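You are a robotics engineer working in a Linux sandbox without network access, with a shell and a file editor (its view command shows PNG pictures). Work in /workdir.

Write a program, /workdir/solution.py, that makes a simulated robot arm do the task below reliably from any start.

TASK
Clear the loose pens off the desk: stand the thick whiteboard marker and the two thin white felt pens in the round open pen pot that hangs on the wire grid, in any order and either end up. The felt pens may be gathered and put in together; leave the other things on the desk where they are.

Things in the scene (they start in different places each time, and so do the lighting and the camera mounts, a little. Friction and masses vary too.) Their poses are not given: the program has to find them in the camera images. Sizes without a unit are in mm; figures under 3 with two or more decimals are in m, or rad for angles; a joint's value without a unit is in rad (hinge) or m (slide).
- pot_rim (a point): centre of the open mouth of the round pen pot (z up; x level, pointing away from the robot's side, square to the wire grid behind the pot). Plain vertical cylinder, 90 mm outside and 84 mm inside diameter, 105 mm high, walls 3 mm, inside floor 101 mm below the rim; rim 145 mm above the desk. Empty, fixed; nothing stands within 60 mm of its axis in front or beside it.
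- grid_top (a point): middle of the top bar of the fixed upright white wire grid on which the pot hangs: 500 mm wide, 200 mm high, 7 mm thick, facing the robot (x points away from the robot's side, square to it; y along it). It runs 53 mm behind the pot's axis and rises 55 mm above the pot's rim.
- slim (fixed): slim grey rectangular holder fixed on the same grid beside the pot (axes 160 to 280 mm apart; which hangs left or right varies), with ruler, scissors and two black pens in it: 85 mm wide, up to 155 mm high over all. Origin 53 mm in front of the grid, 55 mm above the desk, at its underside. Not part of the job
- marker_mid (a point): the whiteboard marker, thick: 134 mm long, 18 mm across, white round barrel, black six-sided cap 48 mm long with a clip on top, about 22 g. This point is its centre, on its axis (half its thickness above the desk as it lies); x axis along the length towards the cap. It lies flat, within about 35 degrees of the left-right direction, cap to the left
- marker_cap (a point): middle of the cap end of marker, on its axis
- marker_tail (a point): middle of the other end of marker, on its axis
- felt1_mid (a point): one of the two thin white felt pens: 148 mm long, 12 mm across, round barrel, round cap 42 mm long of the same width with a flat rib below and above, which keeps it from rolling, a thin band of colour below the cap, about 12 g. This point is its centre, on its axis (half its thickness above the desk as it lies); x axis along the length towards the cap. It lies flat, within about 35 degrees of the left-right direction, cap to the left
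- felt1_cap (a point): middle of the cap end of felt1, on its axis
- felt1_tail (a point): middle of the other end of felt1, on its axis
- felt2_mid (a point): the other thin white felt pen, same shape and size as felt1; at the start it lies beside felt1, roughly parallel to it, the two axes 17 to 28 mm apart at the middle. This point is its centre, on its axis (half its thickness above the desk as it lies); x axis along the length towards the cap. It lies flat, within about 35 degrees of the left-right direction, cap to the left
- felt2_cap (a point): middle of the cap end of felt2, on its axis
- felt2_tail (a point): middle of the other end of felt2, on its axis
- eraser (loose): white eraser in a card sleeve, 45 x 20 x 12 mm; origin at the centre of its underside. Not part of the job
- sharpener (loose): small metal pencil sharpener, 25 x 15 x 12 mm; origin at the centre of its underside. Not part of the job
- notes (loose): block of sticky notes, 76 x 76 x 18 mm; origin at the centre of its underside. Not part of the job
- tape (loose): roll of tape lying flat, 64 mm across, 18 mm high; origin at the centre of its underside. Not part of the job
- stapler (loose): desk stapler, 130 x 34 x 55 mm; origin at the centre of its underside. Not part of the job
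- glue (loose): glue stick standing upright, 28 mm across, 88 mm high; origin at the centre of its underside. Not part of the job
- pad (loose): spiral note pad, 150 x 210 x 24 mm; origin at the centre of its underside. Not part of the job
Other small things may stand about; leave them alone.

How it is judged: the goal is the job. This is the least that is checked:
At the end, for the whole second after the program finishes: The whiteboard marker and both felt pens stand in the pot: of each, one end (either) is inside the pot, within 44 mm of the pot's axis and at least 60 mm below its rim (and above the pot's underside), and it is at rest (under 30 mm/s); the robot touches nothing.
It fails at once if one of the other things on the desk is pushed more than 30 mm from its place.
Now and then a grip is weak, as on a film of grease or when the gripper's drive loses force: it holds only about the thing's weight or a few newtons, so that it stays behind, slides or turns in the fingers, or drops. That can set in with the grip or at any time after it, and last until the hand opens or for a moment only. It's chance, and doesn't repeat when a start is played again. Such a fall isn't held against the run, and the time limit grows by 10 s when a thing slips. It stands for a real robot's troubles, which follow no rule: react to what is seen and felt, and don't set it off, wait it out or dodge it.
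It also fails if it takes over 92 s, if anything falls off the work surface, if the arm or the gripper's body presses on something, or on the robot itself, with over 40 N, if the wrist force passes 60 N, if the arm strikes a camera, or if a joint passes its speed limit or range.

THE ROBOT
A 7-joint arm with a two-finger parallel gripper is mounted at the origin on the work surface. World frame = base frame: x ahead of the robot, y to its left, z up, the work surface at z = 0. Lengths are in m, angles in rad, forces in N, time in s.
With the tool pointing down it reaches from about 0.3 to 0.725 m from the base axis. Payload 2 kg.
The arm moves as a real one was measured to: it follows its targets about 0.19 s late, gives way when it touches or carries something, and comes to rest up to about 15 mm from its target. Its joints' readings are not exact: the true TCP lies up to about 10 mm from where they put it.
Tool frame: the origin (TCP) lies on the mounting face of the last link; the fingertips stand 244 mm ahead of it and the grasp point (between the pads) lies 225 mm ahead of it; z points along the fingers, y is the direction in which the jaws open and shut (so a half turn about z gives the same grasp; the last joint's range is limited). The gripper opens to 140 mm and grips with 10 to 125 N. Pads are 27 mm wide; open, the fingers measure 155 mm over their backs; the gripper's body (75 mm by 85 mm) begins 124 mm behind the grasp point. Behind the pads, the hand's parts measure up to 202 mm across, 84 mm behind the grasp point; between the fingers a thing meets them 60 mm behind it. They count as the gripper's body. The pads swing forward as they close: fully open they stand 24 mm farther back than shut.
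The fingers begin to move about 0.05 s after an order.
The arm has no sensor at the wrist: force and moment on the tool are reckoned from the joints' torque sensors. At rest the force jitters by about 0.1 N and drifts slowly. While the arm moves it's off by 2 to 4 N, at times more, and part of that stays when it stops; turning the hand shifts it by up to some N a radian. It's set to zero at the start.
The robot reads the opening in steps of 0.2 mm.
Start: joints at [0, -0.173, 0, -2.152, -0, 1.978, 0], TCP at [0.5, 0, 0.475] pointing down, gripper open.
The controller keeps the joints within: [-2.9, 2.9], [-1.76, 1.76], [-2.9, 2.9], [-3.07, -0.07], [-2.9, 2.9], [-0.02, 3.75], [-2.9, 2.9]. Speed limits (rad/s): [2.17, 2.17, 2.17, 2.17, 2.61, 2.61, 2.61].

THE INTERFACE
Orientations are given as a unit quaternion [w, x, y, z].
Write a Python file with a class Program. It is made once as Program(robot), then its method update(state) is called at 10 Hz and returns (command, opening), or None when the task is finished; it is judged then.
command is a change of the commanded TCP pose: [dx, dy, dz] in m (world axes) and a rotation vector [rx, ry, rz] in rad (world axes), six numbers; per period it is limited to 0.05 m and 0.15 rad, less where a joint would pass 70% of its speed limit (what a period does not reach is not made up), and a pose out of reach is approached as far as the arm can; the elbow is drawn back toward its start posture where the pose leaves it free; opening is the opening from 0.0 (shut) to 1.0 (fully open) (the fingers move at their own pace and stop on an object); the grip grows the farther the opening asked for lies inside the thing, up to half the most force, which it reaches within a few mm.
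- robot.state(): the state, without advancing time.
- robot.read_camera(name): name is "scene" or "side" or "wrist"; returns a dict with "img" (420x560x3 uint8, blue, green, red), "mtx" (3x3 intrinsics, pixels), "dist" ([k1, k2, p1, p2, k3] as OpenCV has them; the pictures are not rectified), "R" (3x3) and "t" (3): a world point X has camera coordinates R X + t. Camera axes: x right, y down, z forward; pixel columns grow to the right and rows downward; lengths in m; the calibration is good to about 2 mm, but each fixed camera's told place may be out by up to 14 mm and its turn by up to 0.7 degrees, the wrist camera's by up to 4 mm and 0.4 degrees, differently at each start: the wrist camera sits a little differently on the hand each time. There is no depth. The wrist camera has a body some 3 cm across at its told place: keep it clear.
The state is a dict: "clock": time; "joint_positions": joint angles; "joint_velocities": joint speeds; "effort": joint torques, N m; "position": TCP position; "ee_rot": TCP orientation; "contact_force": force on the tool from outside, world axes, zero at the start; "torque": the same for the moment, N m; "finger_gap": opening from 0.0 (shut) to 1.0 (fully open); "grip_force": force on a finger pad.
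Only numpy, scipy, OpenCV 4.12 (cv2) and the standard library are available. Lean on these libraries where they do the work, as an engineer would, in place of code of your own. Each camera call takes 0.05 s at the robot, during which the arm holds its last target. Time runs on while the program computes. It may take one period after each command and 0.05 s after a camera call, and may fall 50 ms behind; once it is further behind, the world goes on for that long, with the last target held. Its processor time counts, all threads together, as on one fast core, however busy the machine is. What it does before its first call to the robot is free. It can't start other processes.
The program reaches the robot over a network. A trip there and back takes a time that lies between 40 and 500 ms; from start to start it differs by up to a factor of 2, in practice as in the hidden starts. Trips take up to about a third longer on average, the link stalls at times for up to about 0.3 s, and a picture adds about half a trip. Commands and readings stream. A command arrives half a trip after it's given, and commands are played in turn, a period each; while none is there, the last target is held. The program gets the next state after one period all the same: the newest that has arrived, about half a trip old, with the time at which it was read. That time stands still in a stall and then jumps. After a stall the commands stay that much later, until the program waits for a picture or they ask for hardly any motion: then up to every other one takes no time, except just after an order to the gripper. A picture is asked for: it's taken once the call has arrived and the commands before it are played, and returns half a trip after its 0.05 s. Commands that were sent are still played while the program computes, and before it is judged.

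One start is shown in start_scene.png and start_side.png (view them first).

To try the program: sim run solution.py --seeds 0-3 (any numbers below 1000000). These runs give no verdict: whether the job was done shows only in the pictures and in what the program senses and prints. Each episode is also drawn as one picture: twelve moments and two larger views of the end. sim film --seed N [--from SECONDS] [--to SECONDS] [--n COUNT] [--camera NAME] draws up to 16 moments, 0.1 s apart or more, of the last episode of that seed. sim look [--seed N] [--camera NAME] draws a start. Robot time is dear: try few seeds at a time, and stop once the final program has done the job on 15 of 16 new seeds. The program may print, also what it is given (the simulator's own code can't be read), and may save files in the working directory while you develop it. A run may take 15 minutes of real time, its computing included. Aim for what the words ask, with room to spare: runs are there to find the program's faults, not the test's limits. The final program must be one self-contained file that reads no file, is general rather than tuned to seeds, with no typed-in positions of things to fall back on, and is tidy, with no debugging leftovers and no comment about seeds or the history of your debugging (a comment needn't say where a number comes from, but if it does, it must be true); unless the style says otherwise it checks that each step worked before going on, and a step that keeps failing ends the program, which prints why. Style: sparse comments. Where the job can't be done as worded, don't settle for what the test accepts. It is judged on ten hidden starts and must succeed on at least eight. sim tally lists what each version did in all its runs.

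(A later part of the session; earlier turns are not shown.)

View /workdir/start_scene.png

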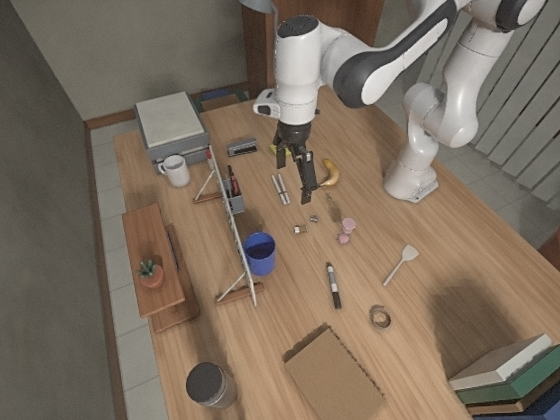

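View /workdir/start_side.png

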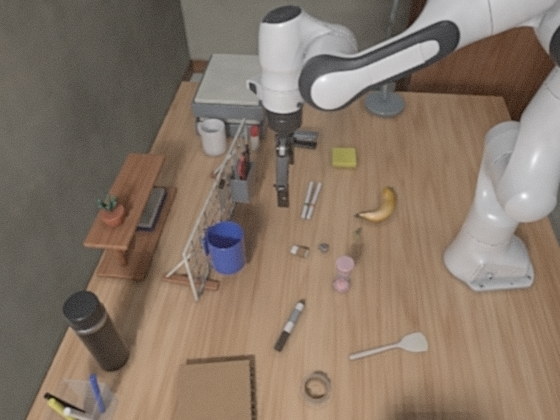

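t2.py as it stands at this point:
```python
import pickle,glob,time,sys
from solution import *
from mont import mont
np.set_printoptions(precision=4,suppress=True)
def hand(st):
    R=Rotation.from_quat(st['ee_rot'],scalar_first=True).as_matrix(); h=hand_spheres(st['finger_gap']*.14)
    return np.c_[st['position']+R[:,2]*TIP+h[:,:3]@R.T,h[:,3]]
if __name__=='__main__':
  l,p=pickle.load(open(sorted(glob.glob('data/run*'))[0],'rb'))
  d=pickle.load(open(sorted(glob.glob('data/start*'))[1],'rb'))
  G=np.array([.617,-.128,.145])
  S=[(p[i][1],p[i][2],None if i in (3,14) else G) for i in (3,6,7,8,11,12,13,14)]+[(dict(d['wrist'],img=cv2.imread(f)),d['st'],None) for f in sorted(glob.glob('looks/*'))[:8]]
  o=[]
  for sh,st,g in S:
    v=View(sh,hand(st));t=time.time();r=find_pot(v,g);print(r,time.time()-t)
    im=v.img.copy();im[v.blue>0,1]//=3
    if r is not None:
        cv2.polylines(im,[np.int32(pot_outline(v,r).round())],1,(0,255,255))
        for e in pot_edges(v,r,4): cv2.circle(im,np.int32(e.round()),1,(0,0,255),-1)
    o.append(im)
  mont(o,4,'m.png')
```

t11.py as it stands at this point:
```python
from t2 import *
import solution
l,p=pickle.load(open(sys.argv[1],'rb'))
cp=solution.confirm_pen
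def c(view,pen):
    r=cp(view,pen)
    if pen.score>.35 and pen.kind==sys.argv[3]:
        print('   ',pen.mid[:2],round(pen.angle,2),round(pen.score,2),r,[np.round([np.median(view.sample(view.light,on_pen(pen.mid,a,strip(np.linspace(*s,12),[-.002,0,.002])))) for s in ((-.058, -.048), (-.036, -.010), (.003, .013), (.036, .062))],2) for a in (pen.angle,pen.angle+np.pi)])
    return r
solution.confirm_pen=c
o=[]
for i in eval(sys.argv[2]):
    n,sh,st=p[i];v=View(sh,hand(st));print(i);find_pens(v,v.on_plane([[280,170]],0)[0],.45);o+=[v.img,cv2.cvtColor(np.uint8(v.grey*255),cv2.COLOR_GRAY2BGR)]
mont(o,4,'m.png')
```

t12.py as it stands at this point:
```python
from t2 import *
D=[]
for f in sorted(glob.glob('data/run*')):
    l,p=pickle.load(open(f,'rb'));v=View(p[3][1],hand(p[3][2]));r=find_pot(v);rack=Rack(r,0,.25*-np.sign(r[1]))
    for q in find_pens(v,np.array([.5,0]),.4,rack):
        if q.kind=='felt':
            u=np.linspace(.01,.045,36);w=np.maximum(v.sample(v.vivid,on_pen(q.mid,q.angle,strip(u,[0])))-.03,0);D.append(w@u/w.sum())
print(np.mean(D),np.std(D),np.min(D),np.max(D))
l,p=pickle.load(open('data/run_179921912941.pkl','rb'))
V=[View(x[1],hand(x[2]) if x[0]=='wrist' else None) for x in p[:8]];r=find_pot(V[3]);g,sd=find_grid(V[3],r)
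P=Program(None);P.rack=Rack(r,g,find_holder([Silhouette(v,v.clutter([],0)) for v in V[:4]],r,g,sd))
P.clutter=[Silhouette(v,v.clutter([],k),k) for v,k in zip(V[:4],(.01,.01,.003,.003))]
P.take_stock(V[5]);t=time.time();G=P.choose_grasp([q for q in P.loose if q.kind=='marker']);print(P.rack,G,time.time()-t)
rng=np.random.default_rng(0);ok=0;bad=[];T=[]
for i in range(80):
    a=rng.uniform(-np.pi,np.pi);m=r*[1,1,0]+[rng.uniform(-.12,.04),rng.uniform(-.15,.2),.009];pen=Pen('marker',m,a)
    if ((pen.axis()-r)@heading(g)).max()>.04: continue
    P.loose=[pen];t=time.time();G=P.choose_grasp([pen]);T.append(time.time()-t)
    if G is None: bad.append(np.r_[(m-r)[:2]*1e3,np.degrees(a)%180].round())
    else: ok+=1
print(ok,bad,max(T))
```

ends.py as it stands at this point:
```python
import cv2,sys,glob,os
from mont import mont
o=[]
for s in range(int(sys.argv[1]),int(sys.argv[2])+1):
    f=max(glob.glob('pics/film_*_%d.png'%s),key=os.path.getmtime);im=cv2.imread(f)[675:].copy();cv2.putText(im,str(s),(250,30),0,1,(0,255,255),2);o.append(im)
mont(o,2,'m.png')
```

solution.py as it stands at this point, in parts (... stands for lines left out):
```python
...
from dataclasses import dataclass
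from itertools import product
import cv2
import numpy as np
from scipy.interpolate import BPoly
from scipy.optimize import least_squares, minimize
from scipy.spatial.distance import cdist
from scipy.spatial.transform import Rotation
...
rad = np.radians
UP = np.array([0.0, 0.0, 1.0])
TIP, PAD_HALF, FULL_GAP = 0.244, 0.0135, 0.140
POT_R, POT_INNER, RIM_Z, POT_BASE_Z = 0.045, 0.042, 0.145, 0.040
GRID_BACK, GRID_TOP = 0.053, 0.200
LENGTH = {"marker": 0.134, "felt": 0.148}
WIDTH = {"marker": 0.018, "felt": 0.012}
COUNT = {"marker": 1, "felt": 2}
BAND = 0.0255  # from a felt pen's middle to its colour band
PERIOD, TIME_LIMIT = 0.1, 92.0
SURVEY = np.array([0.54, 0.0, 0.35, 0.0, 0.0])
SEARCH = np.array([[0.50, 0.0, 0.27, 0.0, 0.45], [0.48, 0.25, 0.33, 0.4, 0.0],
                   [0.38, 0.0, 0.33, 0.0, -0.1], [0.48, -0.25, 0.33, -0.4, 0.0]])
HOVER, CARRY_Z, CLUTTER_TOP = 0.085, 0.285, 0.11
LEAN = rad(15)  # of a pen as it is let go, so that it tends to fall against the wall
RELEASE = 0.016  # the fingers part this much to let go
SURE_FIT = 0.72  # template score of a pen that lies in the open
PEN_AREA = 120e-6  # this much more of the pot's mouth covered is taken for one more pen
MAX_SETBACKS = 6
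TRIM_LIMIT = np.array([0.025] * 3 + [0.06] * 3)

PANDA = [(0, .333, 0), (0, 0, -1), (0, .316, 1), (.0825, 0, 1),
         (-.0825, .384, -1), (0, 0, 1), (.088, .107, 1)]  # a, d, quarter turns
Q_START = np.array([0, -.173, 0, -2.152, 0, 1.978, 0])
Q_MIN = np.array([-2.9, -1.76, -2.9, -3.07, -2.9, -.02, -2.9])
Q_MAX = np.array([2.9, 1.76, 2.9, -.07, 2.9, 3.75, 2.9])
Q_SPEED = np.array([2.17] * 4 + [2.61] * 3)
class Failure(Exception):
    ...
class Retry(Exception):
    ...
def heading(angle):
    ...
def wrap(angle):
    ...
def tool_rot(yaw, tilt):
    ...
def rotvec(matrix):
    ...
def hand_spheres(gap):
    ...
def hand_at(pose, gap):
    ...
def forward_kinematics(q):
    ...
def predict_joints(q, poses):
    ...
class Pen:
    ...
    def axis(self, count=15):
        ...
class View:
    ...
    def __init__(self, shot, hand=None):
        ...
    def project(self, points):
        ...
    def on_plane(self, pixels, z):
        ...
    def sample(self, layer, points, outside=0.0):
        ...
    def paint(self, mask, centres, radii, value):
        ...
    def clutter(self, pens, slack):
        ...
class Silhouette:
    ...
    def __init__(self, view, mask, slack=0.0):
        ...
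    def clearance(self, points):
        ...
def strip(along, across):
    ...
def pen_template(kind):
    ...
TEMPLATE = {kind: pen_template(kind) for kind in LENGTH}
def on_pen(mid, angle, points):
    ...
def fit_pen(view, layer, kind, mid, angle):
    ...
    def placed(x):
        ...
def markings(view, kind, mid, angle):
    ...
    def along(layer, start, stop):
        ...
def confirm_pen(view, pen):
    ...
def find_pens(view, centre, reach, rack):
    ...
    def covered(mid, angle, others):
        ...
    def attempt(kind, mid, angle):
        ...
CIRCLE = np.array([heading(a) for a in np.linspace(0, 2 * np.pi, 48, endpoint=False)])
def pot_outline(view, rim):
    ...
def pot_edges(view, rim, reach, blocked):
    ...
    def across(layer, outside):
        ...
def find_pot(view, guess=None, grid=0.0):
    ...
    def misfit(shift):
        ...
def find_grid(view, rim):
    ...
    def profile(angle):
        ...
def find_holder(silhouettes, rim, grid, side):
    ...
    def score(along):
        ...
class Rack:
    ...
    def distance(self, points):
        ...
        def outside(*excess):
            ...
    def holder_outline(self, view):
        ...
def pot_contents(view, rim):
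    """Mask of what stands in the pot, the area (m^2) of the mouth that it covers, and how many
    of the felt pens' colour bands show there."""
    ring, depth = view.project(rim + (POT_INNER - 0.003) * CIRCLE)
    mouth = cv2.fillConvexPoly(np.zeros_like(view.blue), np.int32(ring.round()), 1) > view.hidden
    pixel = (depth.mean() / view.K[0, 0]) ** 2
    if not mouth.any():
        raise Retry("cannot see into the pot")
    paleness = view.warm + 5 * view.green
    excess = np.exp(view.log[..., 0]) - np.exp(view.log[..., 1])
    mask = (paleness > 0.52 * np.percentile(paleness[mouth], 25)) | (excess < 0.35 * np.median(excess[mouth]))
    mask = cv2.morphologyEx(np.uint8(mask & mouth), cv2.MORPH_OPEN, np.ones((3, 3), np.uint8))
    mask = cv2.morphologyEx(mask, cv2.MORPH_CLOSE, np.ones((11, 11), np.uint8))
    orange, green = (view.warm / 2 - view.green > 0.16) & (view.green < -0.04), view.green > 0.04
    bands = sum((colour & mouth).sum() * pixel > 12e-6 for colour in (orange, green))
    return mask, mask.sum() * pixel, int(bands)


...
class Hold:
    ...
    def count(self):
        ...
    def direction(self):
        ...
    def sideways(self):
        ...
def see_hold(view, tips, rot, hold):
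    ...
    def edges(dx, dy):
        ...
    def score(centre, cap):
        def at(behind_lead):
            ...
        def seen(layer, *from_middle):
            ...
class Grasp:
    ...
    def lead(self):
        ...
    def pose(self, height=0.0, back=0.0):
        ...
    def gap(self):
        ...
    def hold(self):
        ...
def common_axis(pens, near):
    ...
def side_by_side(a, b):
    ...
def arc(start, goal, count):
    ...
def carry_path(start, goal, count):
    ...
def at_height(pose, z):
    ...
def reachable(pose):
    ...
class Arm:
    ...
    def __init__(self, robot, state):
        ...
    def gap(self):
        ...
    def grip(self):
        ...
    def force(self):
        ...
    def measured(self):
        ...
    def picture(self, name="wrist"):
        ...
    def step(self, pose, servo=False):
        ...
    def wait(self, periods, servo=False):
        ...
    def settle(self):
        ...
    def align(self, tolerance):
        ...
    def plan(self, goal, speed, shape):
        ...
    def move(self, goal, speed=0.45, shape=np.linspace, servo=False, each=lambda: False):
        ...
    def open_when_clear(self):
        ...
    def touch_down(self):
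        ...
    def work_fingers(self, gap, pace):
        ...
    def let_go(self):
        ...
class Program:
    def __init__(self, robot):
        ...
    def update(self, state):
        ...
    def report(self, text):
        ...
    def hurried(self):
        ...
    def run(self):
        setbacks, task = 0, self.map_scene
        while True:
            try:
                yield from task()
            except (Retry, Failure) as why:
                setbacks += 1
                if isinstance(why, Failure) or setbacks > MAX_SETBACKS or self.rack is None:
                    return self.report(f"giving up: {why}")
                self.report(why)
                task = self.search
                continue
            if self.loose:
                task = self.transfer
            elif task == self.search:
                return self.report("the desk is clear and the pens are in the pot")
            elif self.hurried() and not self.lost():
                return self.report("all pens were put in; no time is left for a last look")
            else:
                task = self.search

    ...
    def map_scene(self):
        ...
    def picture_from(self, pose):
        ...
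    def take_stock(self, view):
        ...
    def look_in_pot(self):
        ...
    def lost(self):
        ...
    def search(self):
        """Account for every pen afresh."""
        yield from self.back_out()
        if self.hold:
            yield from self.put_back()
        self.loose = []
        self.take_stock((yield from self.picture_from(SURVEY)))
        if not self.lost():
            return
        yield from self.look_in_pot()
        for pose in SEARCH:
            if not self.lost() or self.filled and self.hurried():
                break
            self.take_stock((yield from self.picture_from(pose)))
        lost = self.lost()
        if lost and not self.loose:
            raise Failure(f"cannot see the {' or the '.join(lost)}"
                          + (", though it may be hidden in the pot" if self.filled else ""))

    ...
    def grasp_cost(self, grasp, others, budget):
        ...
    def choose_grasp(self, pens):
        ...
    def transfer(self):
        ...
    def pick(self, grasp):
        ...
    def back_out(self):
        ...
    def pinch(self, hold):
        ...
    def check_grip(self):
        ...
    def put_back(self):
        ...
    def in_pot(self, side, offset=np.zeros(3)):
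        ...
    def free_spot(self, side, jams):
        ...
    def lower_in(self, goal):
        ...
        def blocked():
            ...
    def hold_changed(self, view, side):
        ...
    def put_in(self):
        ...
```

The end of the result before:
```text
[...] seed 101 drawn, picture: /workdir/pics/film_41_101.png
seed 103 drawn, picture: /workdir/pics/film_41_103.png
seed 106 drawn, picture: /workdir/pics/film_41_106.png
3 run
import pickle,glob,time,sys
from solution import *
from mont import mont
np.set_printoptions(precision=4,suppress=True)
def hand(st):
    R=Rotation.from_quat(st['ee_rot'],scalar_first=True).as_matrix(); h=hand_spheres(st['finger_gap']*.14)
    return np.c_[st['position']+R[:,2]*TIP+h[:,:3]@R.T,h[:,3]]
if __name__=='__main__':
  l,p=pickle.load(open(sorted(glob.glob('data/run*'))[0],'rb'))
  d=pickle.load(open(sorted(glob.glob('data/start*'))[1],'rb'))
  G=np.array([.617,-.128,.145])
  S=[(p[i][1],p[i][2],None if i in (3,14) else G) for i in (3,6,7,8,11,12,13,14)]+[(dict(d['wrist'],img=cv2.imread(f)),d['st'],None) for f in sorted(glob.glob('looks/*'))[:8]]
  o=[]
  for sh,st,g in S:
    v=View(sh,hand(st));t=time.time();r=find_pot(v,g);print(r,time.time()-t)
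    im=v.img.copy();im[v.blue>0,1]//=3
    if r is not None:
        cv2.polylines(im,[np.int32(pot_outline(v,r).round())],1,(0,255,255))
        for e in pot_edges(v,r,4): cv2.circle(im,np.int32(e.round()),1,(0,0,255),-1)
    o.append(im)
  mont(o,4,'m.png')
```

```bash
cd /workdir && cat > t11.py <<'E'
from t2 import *
C=[]
for f in sorted(glob.glob('data/run*')):
    l,p=pickle.load(open(f,'rb'))
    for n,sh,st in p:
        if n!='wrist' or st['finger_gap']<.9: continue
        v=View(sh,hand(st));R=Rotation.from_quat(st['ee_rot'],scalar_first=True).as_matrix();tips=st['position']+R[:,2]*TIP
        if abs(tips[2]-.275)>.02 or tips[0]<.55: continue
        r=find_pot(v)
        if r is None or np.linalg.norm(r[:2]-tips[:2])>.04: continue
        C.append((f,sh,st,r))
pickle.dump(C,open('insp.pkl','wb'));print(len(C))
E
python3 t11.py
cat > t12.py <<'E'
from t2 import *
o=[]
for k,(f,sh,st,r) in enumerate(pickle.load(open('insp.pkl','rb'))):
    v=View(sh,hand(st));m,a,b=pot_contents(v,r);u=np.int32(v.project(r)[0])
    im=cv2.resize(v.img[u[1]-60:u[1]+80,u[0]-70:u[0]+70],(200,200));im=np.uint8(np.clip(im*1.7,0,255))
    cv2.putText(im,'%d: %d %d'%(k,a*1e6,b),(5,20),0,.6,(0,255,255),2);o.append(im)
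mont(o,9,'m.png')
E
python3 t12.py
```

View /workdir/m.png

```text
66
```

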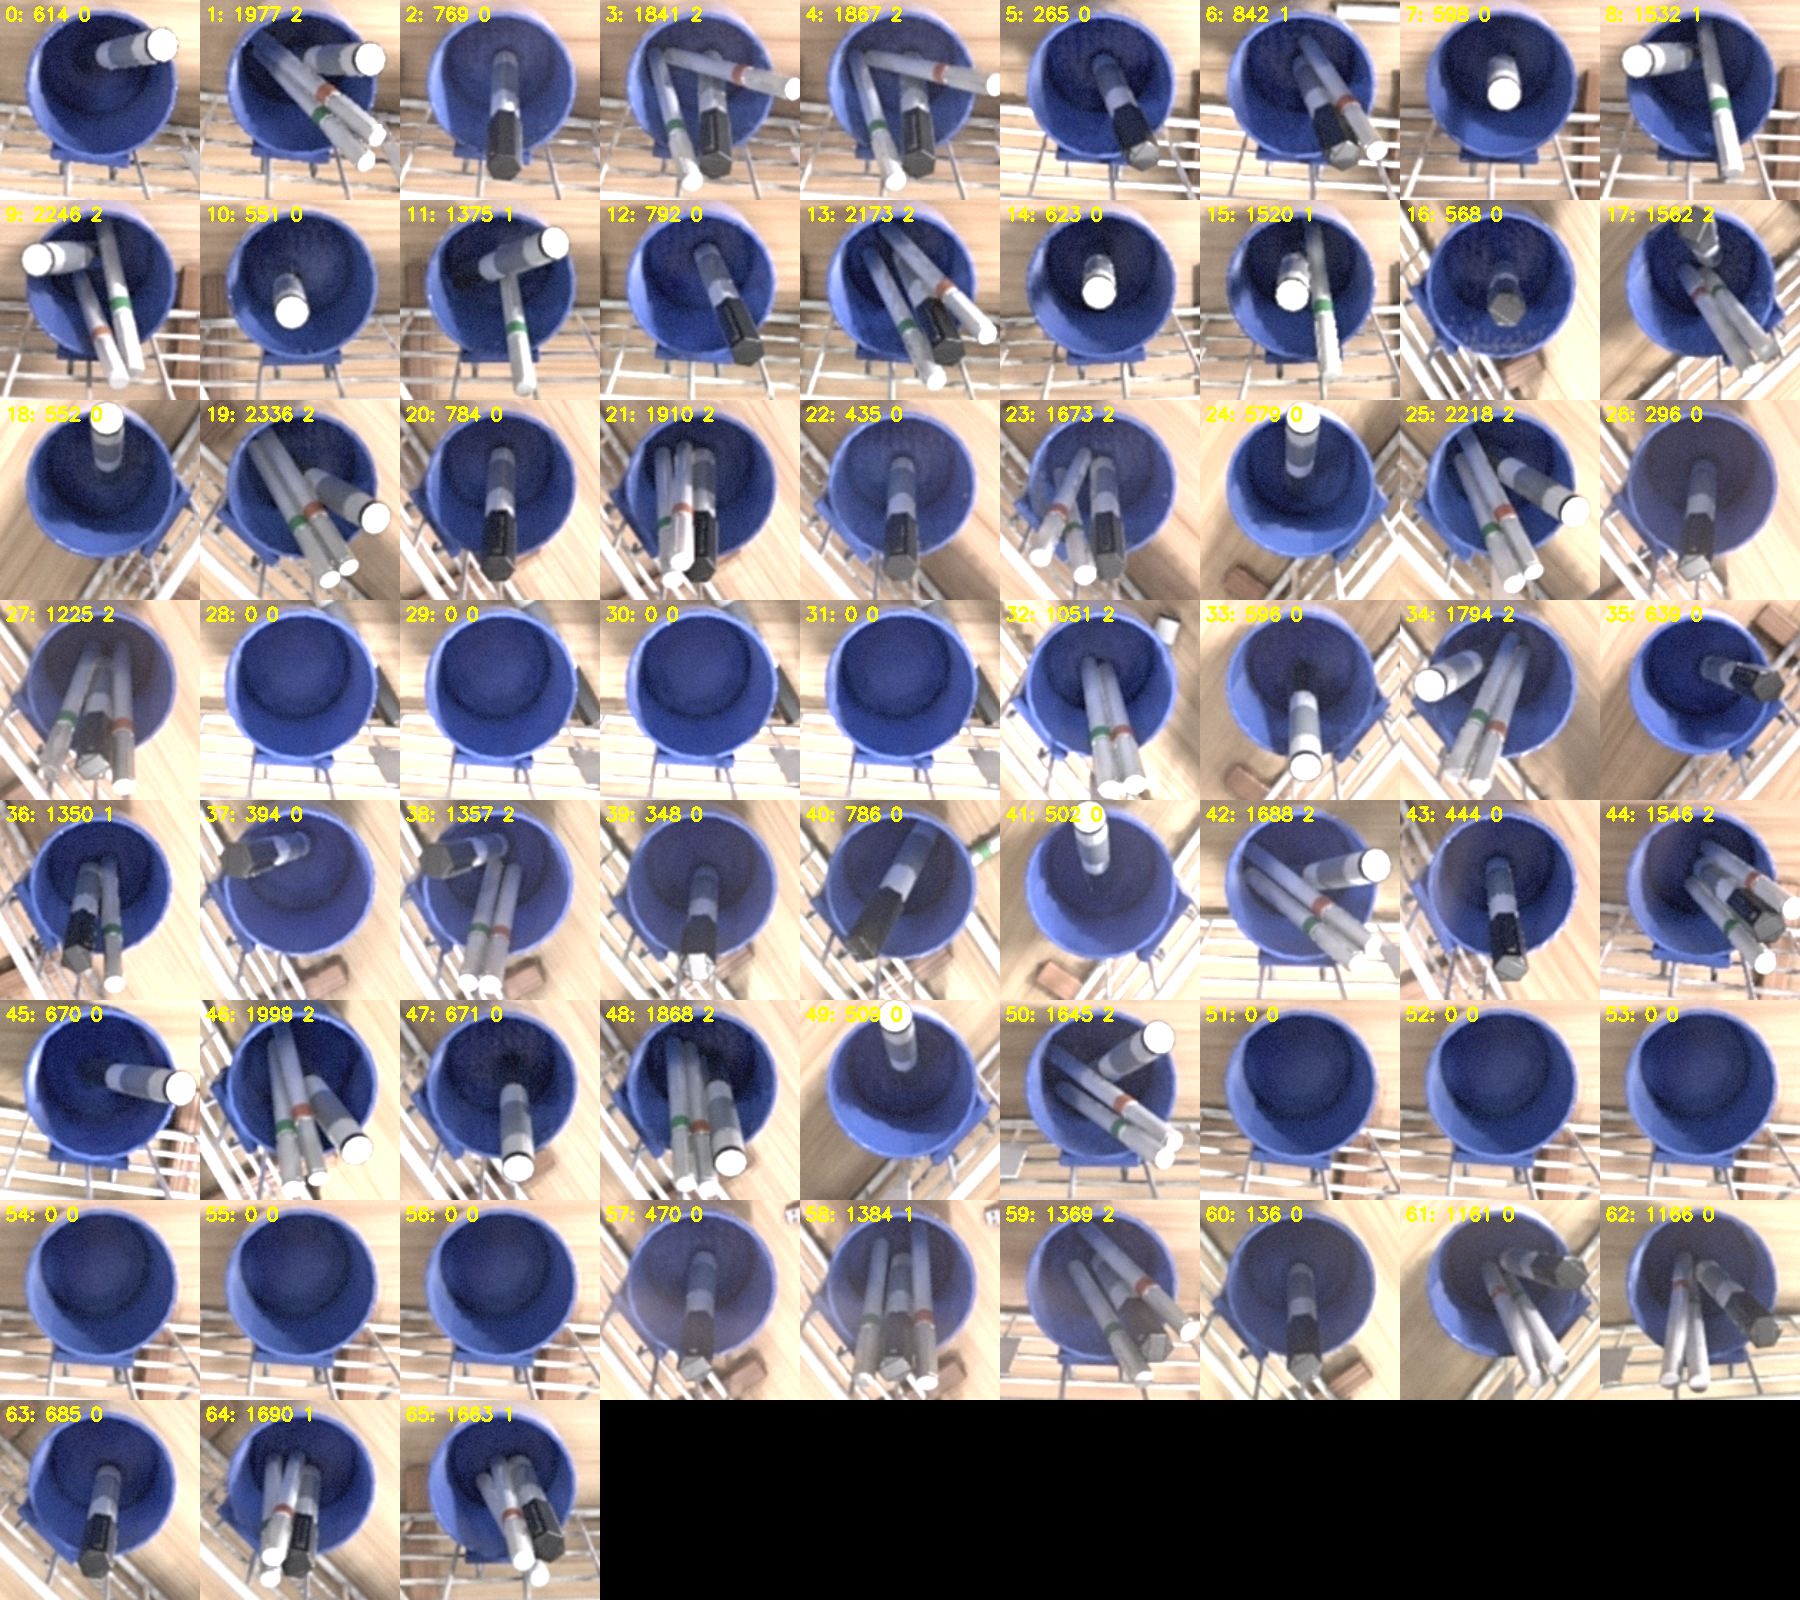

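```bash
cd /workdir && cat > t13.py <<'E'
from t2 import *
O={1,3,4,6,9,13,17,19,21,23,25,27,32,34,38,42,44,46,48,50,58,59,61,62,64,65}
G=(O-{6})|{8,11,15,36}
rows=[]
for k,(f,sh,st,r) in enumerate(pickle.load(open('insp.pkl','rb'))):
    v=View(sh,hand(st))
    ring, depth = v.project(r + (POT_INNER - 0.003) * CIRCLE)
    mouth = cv2.fillConvexPoly(np.zeros_like(v.blue), np.int32(ring.round()), 1) > v.hidden
    px=(depth.mean()/v.K[0,0])**2
    b,g,rr=cv2.split(v.log)
    bl=lambda x:cv2.GaussianBlur(x,(0,0),1)
    o=np.minimum(rr-g,rr-b+.1); gr=np.minimum(g-rr,g-b+.15); 
    top=lambda x,a:np.sort(x[mouth])[-int(a*1e-6/px)]
    B,Gc,Rc=cv2.split(np.exp(v.log))
    # area alternatives
    pal=v.warm+5*v.green; ex=B-Gc
    ar=[]
    for a,c in ((.52,.35),(.6,.5),(.65,.55)):
        m=(pal>a*np.percentile(pal[mouth],25))|(ex<c*np.median(ex[mouth]))
        m=cv2.morphologyEx(np.uint8(m&mouth),cv2.MORPH_OPEN,np.ones((3,3),np.uint8));m=cv2.morphologyEx(m,cv2.MORPH_CLOSE,np.ones((11,11),np.uint8));ar.append(int(m.sum()*px*1e6))
    rows.append((k,k in O,top(o,8),top(bl(rr-g),8),k in G,top(gr,8),top(bl(v.green),8),top(v.green,8),ar))
for i,t in ((1,(2,3)),(4,(5,6,7))):
  for j in t:
    print(j,'pos',[(r[0],round(float(r[j]),3)) for r in sorted([r for r in rows if r[i]],key=lambda r:r[j])[:7]],'\n  neg',[(r[0],round(float(r[j]),3)) for r in sorted([r for r in rows if not r[i]],key=lambda r:-r[j])[:5]])
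print([(r[0],r[-1]) for r in rows if not r[1] and not r[4]])
E
python3 t13.py
```

```text
2 pos [(17, 0.149), (62, 0.15), (61, 0.159), (58, 0.257), (32, 0.261), (38, 0.264), (23, 0.271)] 
  neg [(57, 0.077), (26, 0.077), (60, 0.035), (40, 0.033), (8, 0.028)]
3 pos [(62, 0.137), (61, 0.15), (17, 0.171), (32, 0.24), (38, 0.246), (65, 0.246), (58, 0.246)] 
  neg [(26, 0.09), (57, 0.076), (60, 0.054), (43, 0.049), (40, 0.046)]
5 pos [(62, 0.026), (65, 0.036), (58, 0.04), (61, 0.055), (64, 0.068), (59, 0.086), (23, 0.094)] 
  neg [(47, 0.05), (33, 0.04), (12, 0.028), (10, 0.027), (14, 0.027)]
6 pos [(62, -0.017), (65, -0.005), (61, -0.003), (64, 0.016), (58, 0.018), (59, 0.048), (23, 0.049)] 
  neg [(14, 0.006), (10, 0.002), (18, 0.002), (24, -0.005), (16, -0.008)]
7 pos [(62, -0.014), (65, -0.005), (61, 0.002), (64, 0.022), (58, 0.024), (59, 0.056), (23, 0.061)] 
  neg [(14, 0.007), (10, 0.002), (18, 0.002), (24, -0.005), (16, -0.007)]
[(0, [614, 679, 735]), (2, [769, 890, 965]), (5, [265, 698, 824]), (7, [598, 634, 645]), (10, [551, 627, 655]), (12, [792, 929, 1022]), (14, [623, 673, 756]), (16, [568, 677, 808]), (18, [552, 596, 665]), (20, [784, 929, 989]), (22, [435, 663, 819]), (24, [579, 647, 694]), (26, [296, 475, 544]), (28, [0, 0, 0]), (29, [0, 0, 0]), (30, [0, 0, 0]), (31, [0, 0, 0]), (33, [596, 735, 795]), (35, [639, 825, 1020]), (37, [394, 537, 598]), (39, [348, 564, 614]), (40, [786, 940, 1049]), (41, [502, 551, 570]), (43, [444, 1085, 1326]), (45, [670, 757, 942]), (47, [671, 730, 837]), (49, [509, 547, 600]), (51, [0, 32, 105]), (52, [0, 40, 88]), (53, [0, 34, 84]), (54, [0, 33, 81]), (55, [0, 38, 84]), (56, [0, 29, 90]), (57, [470, 671, 898]), (60, [136, 534, 786]), (63, [685, 821, 866])]
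```

```bash
cd /workdir && cp work.py solution.py && python3 - <<'E'
exec(open('ed.py').read())
sub("(paleness > 0.52 * np.percentile(paleness[mouth], 25)) | (excess < 0.35 * np.median(excess[mouth]))",
    "(paleness > 0.58 * np.percentile(paleness[mouth], 25)) | (excess < 0.46 * np.median(excess[mouth]))")
sub("""    orange, green = (view.warm / 2 - view.green > 0.16) & (view.green < -0.04), view.green > 0.04
    bands = sum((colour & mouth).sum() * pixel > 12e-6 for colour in (orange, green))
""","""    b, g, r = cv2.split(view.log)
    orange, green = np.minimum(r - g, r - b + 0.1) > 0.12, (view.green > 0.018) | ((g - r > 0.1) & (g - b > -0.05))
    bands = sum((colour & mouth).sum() * pixel > 8e-6 for colour in (orange, green))
""")
sub("PEN_AREA = 120e-6","PEN_AREA = 150e-6")
sub("""            raise Failure(f"cannot see the {' or the '.join(lost)}"
                          + (", though it may be hidden in the pot" if self.filled else ""))
""","""            raise Failure(f"no pen shows on the desk, but {' and '.join('one ' + kind for kind in lost)} "
                          + ("cannot be made out in the pot, though it is fuller than before" if self.filled
                             else "cannot be found"))
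""")
sub('f"giving up: {why}"','f"stopping: {why}"')
save()
E
sed -i 's/ | ((g - r > 0.1) & (g - b > -0.05))//' solution.py
cp solution.py work.py; grep -v DBG work.py > solution.py; grep -n "orange, green =" solution.py; python3 t12.py
```

View /workdir/m.png

```text
435:    orange, green = np.minimum(r - g, r - b + 0.1) > 0.12, (view.green > 0.018)
```

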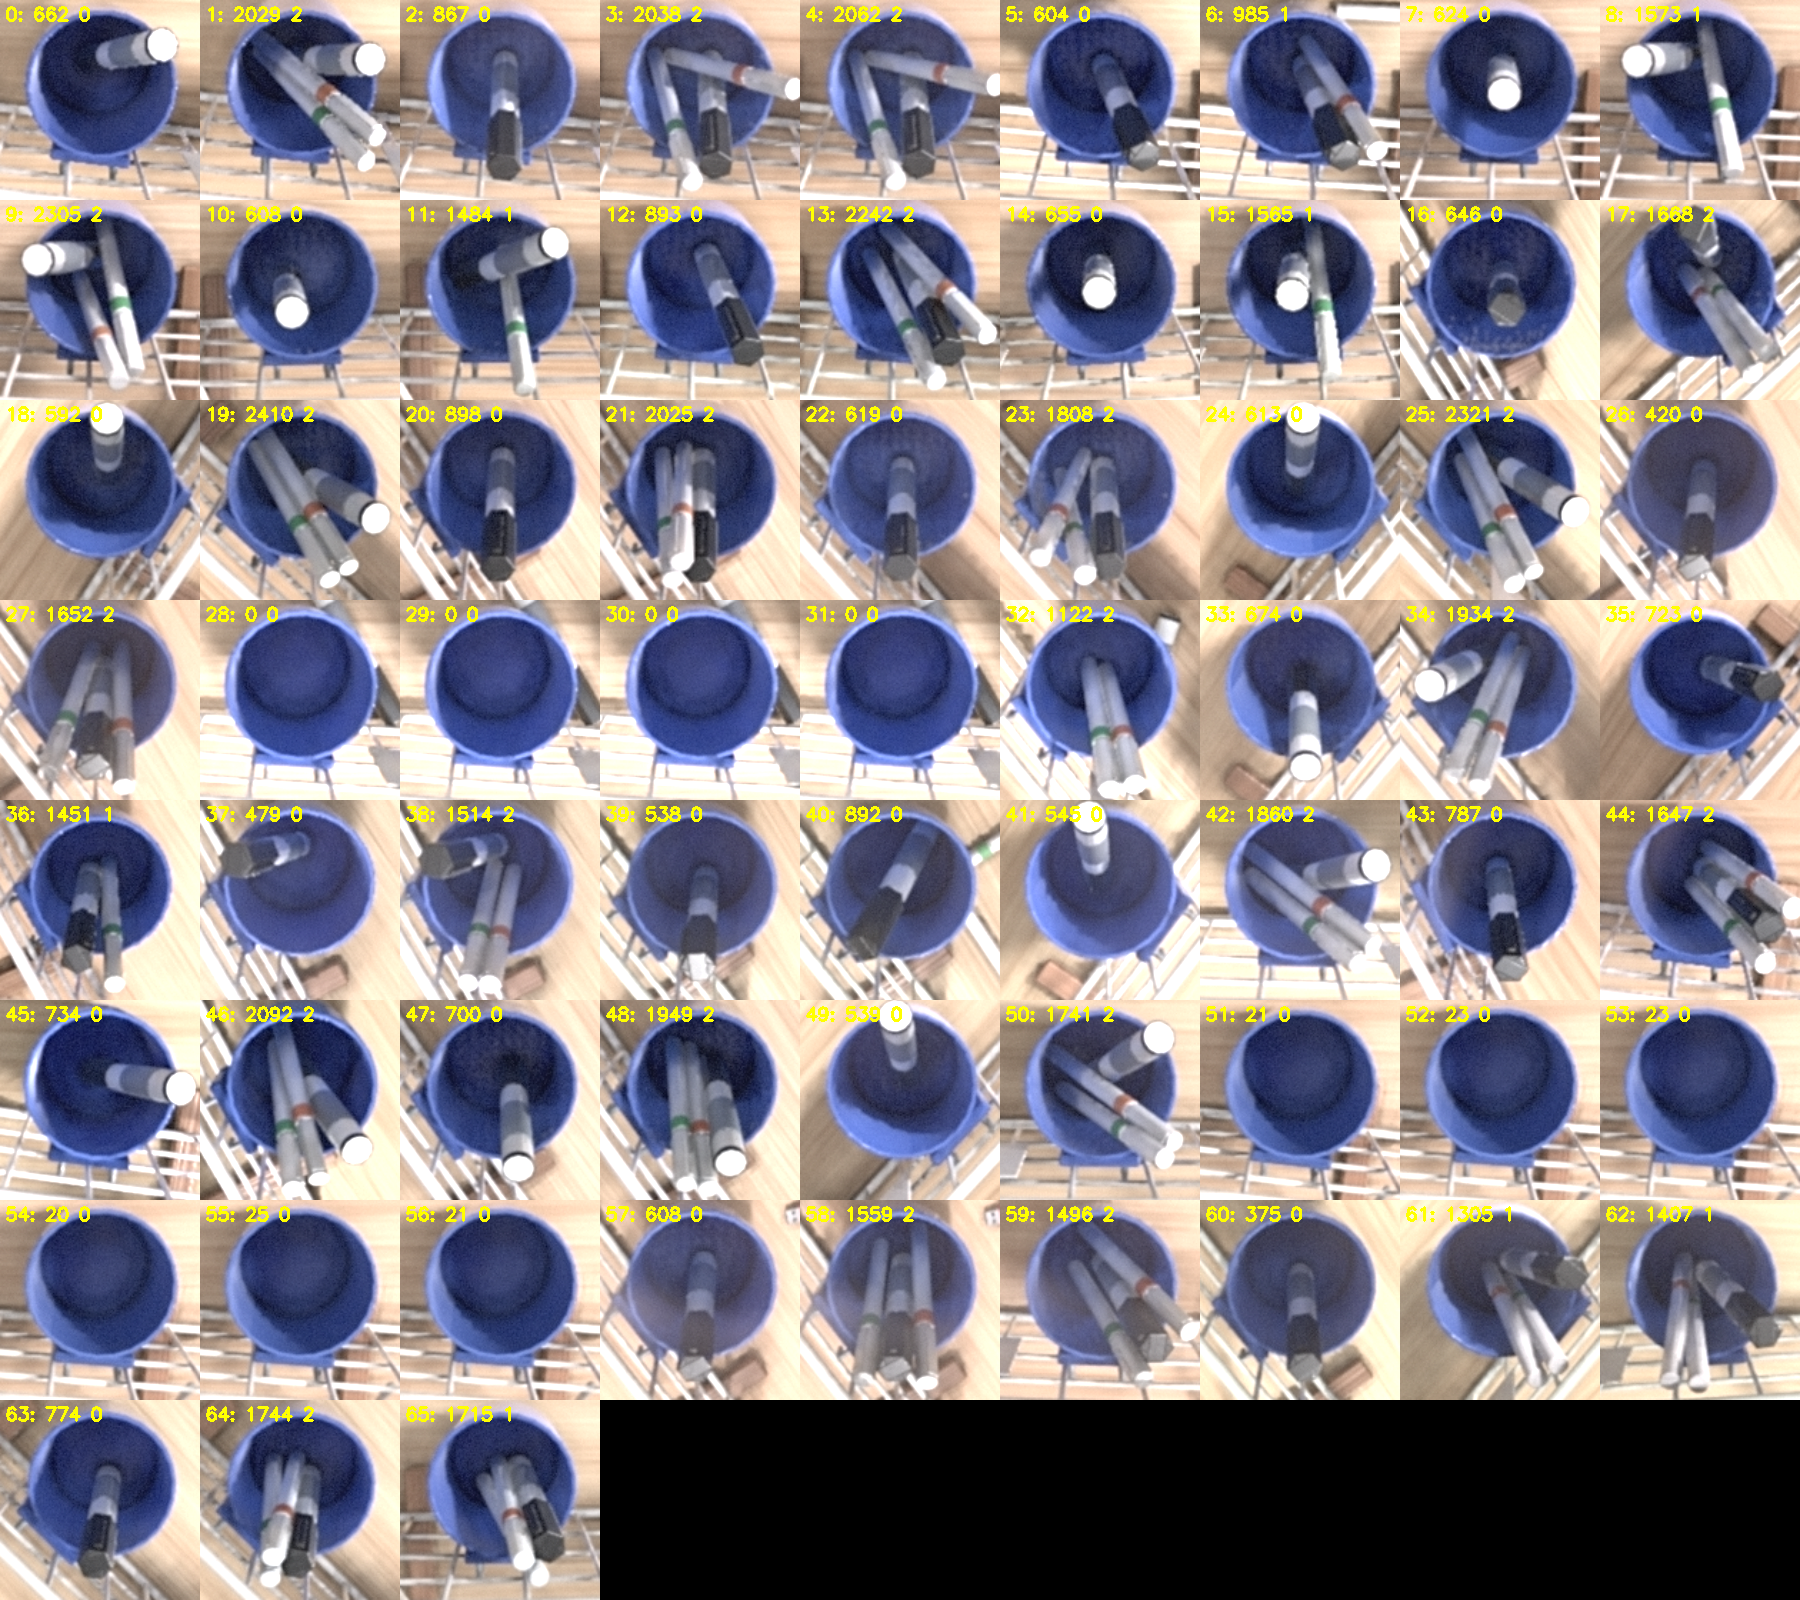

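```bash
cd /workdir && sed -i 's/, (view.green > 0.018)$/, view.green > 0.018/' work.py && grep -v DBG work.py > solution.py && python3 -m pyflakes solution.py 2>&1 | head; awk 'length>120' solution.py | wc -l; grep -n -i "dbg\|seed\|open(" solution.py; sed -n 315,350p solution.py; sim run solution.py --seeds 200-207 2>&1 | grep -v "drawn"; python3 ends.py 200 207
```

View /workdir/m.png

```text
0
def pot_outline(view, rim):
    ring = rim + POT_R * CIRCLE
    uv = view.project(np.vstack([ring, ring - (RIM_Z - POT_BASE_Z) * UP]))[0]
    return cv2.convexHull(np.float32(uv))


def pot_edges(view, rim, reach, blocked):
    """Where blue ends, within `reach` pixels across the expected outline of the pot."""
    corners = pot_outline(view, rim)[:, 0]
    corners = np.vstack([corners, corners[:1]])
    run = np.r_[0, np.cumsum(np.linalg.norm(np.diff(corners, axis=0), axis=1))]
    ticks = np.linspace(0, run[-1], 120, endpoint=False)
    points = np.column_stack([np.interp(ticks, run, column) for column in corners.T])
    normals = (np.roll(points, -1, 0) - np.roll(points, 1, 0))[:, ::-1] * [1, -1]
    normals /= np.linalg.norm(normals, axis=1, keepdims=True)
    rays = np.float32(points[:, None] + np.arange(-reach - 3, reach + 3.1, 0.5)[:, None] * normals[:, None])

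    def across(layer, outside):
        return cv2.remap(np.float32(layer), rays, None, cv2.INTER_LINEAR, borderValue=outside)

    blueness = across(cv2.GaussianBlur(np.float32(view.img[..., 0]) - view.img[..., 2], (0, 0), 1), 0)
    blue, hidden = across(view.blue, 0), across(blocked, 1)
    fall = blueness[:, 4:-8] - blueness[:, 8:-4]
    fall *= (blue[:, :-12] > 0.5) & (blue[:, 12:] < 0.5) & (hidden[:, 12:] + hidden[:, :-12] == 0)
    return rays[np.arange(len(rays)), fall.argmax(1) + 6][fall.max(1) > 4].astype(float)


def find_pot(view, guess=None, grid=0.0):
    """Centre of the pot's mouth, from the outline of the blue cylinder; None if it does not fit."""
    if guess is None:
        thickness = cv2.distanceTransform(view.blue, cv2.DIST_L2, 3)
        row, col = np.unravel_index(thickness.argmax(), thickness.shape)
        guess = view.on_plane([[col, row]], 0.11)[0] * [1, 1, 0] + RIM_Z * UP
    rim = guess

    def misfit(shift):
seed 200: ran (40.63 s, 1.05 s of it while the program computed)
  peaks (forces smoothed over 0.04 s; joint_speed as a share of its limit): {'wrist_N': 17.64, 'joint_speed': 0.61}
  printed:
     19.8 s: 1 marker put in
     36.8 s: 2 felt put in
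     39.1 s: the desk is clear and the pens are in the pot
seed 201: ran (38.59 s, 1.01 s of it while the program computed)
  peaks (forces smoothed over 0.04 s; joint_speed as a share of its limit): {'wrist_N': 15.27, 'joint_speed': 0.62}
  printed:
     17.9 s: 1 marker put in
     35.0 s: 2 felt put in
     37.2 s: the desk is clear and the pens are in the pot
seed 202: ran (76.43 s, 1.78 s of it while the program computed)
  peaks (forces smoothed over 0.04 s; joint_speed as a share of its limit): {'wrist_N': 19.65, 'joint_speed': 0.64}
  printed:
     14.8 s: the marker met something in the pot
     19.1 s: the marker met something in the pot
     24.0 s: the marker met something in the pot
     29.0 s: the marker met something in the pot
     29.6 s: cannot get the marker into the pot
     48.8 s: the marker met something in the pot
     56.0 s: 1 marker put in
     72.9 s: 2 felt put in
     74.9 s: the desk is clear and the pens are in the pot
seed 203: ran (51.09 s, 1.77 s of it while the program computed)
  peaks (forces smoothed over 0.04 s; joint_speed as a share of its limit): {'wrist_N': 14.66, 'joint_speed': 0.62}
  printed:
     18.4 s: 1 marker put in
     36.1 s: the felt is not to be seen in the pot
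     49.6 s: stopping: no pen shows on the desk, but one felt cannot be made out in the pot, though it is fuller than before
seed 204: ran (38.25 s, 1.14 s of it while the program computed)
  peaks (forces smoothed over 0.04 s; joint_speed as a share of its limit): {'wrist_N': 16.36, 'joint_speed': 0.63}
  printed:
     17.8 s: 1 marker put in
     34.7 s: 2 felt put in
     36.8 s: the desk is clear and the pens are in the pot
seed 205: ran (40.62 s, 0.98 s of it while the program computed)
  peaks (forces smoothed over 0.04 s; joint_speed as a share of its limit): {'wrist_N': 14.52, 'joint_speed': 0.6}
  printed:
     18.2 s: 1 marker put in
     36.8 s: 2 felt put in
     39.2 s: the desk is clear and the pens are in the pot
seed 206: ran (41.72 s, 1.27 s of it while the program computed)
  peaks (forces smoothed over 0.04 s; joint_speed as a share of its limit): {'wrist_N': 16.85, 'joint_speed': 0.63}
  printed:
     19.4 s: 1 marker put in
     36.2 s: the felt is not to be seen in the pot
     40.2 s: the desk is clear and the pens are in the pot
seed 207: ran (44.68 s, 1.32 s of it while the program computed)
  peaks (forces smoothed over 0.04 s; joint_speed as a share of its limit): {'wrist_N': 20.67, 'joint_speed': 0.64}
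  printed:
     16.0 s: the marker met something in the pot
     23.8 s: 1 marker put in
     41.1 s: 2 felt put in
     43.2 s: the desk is clear and the pens are in the pot
8 run
```

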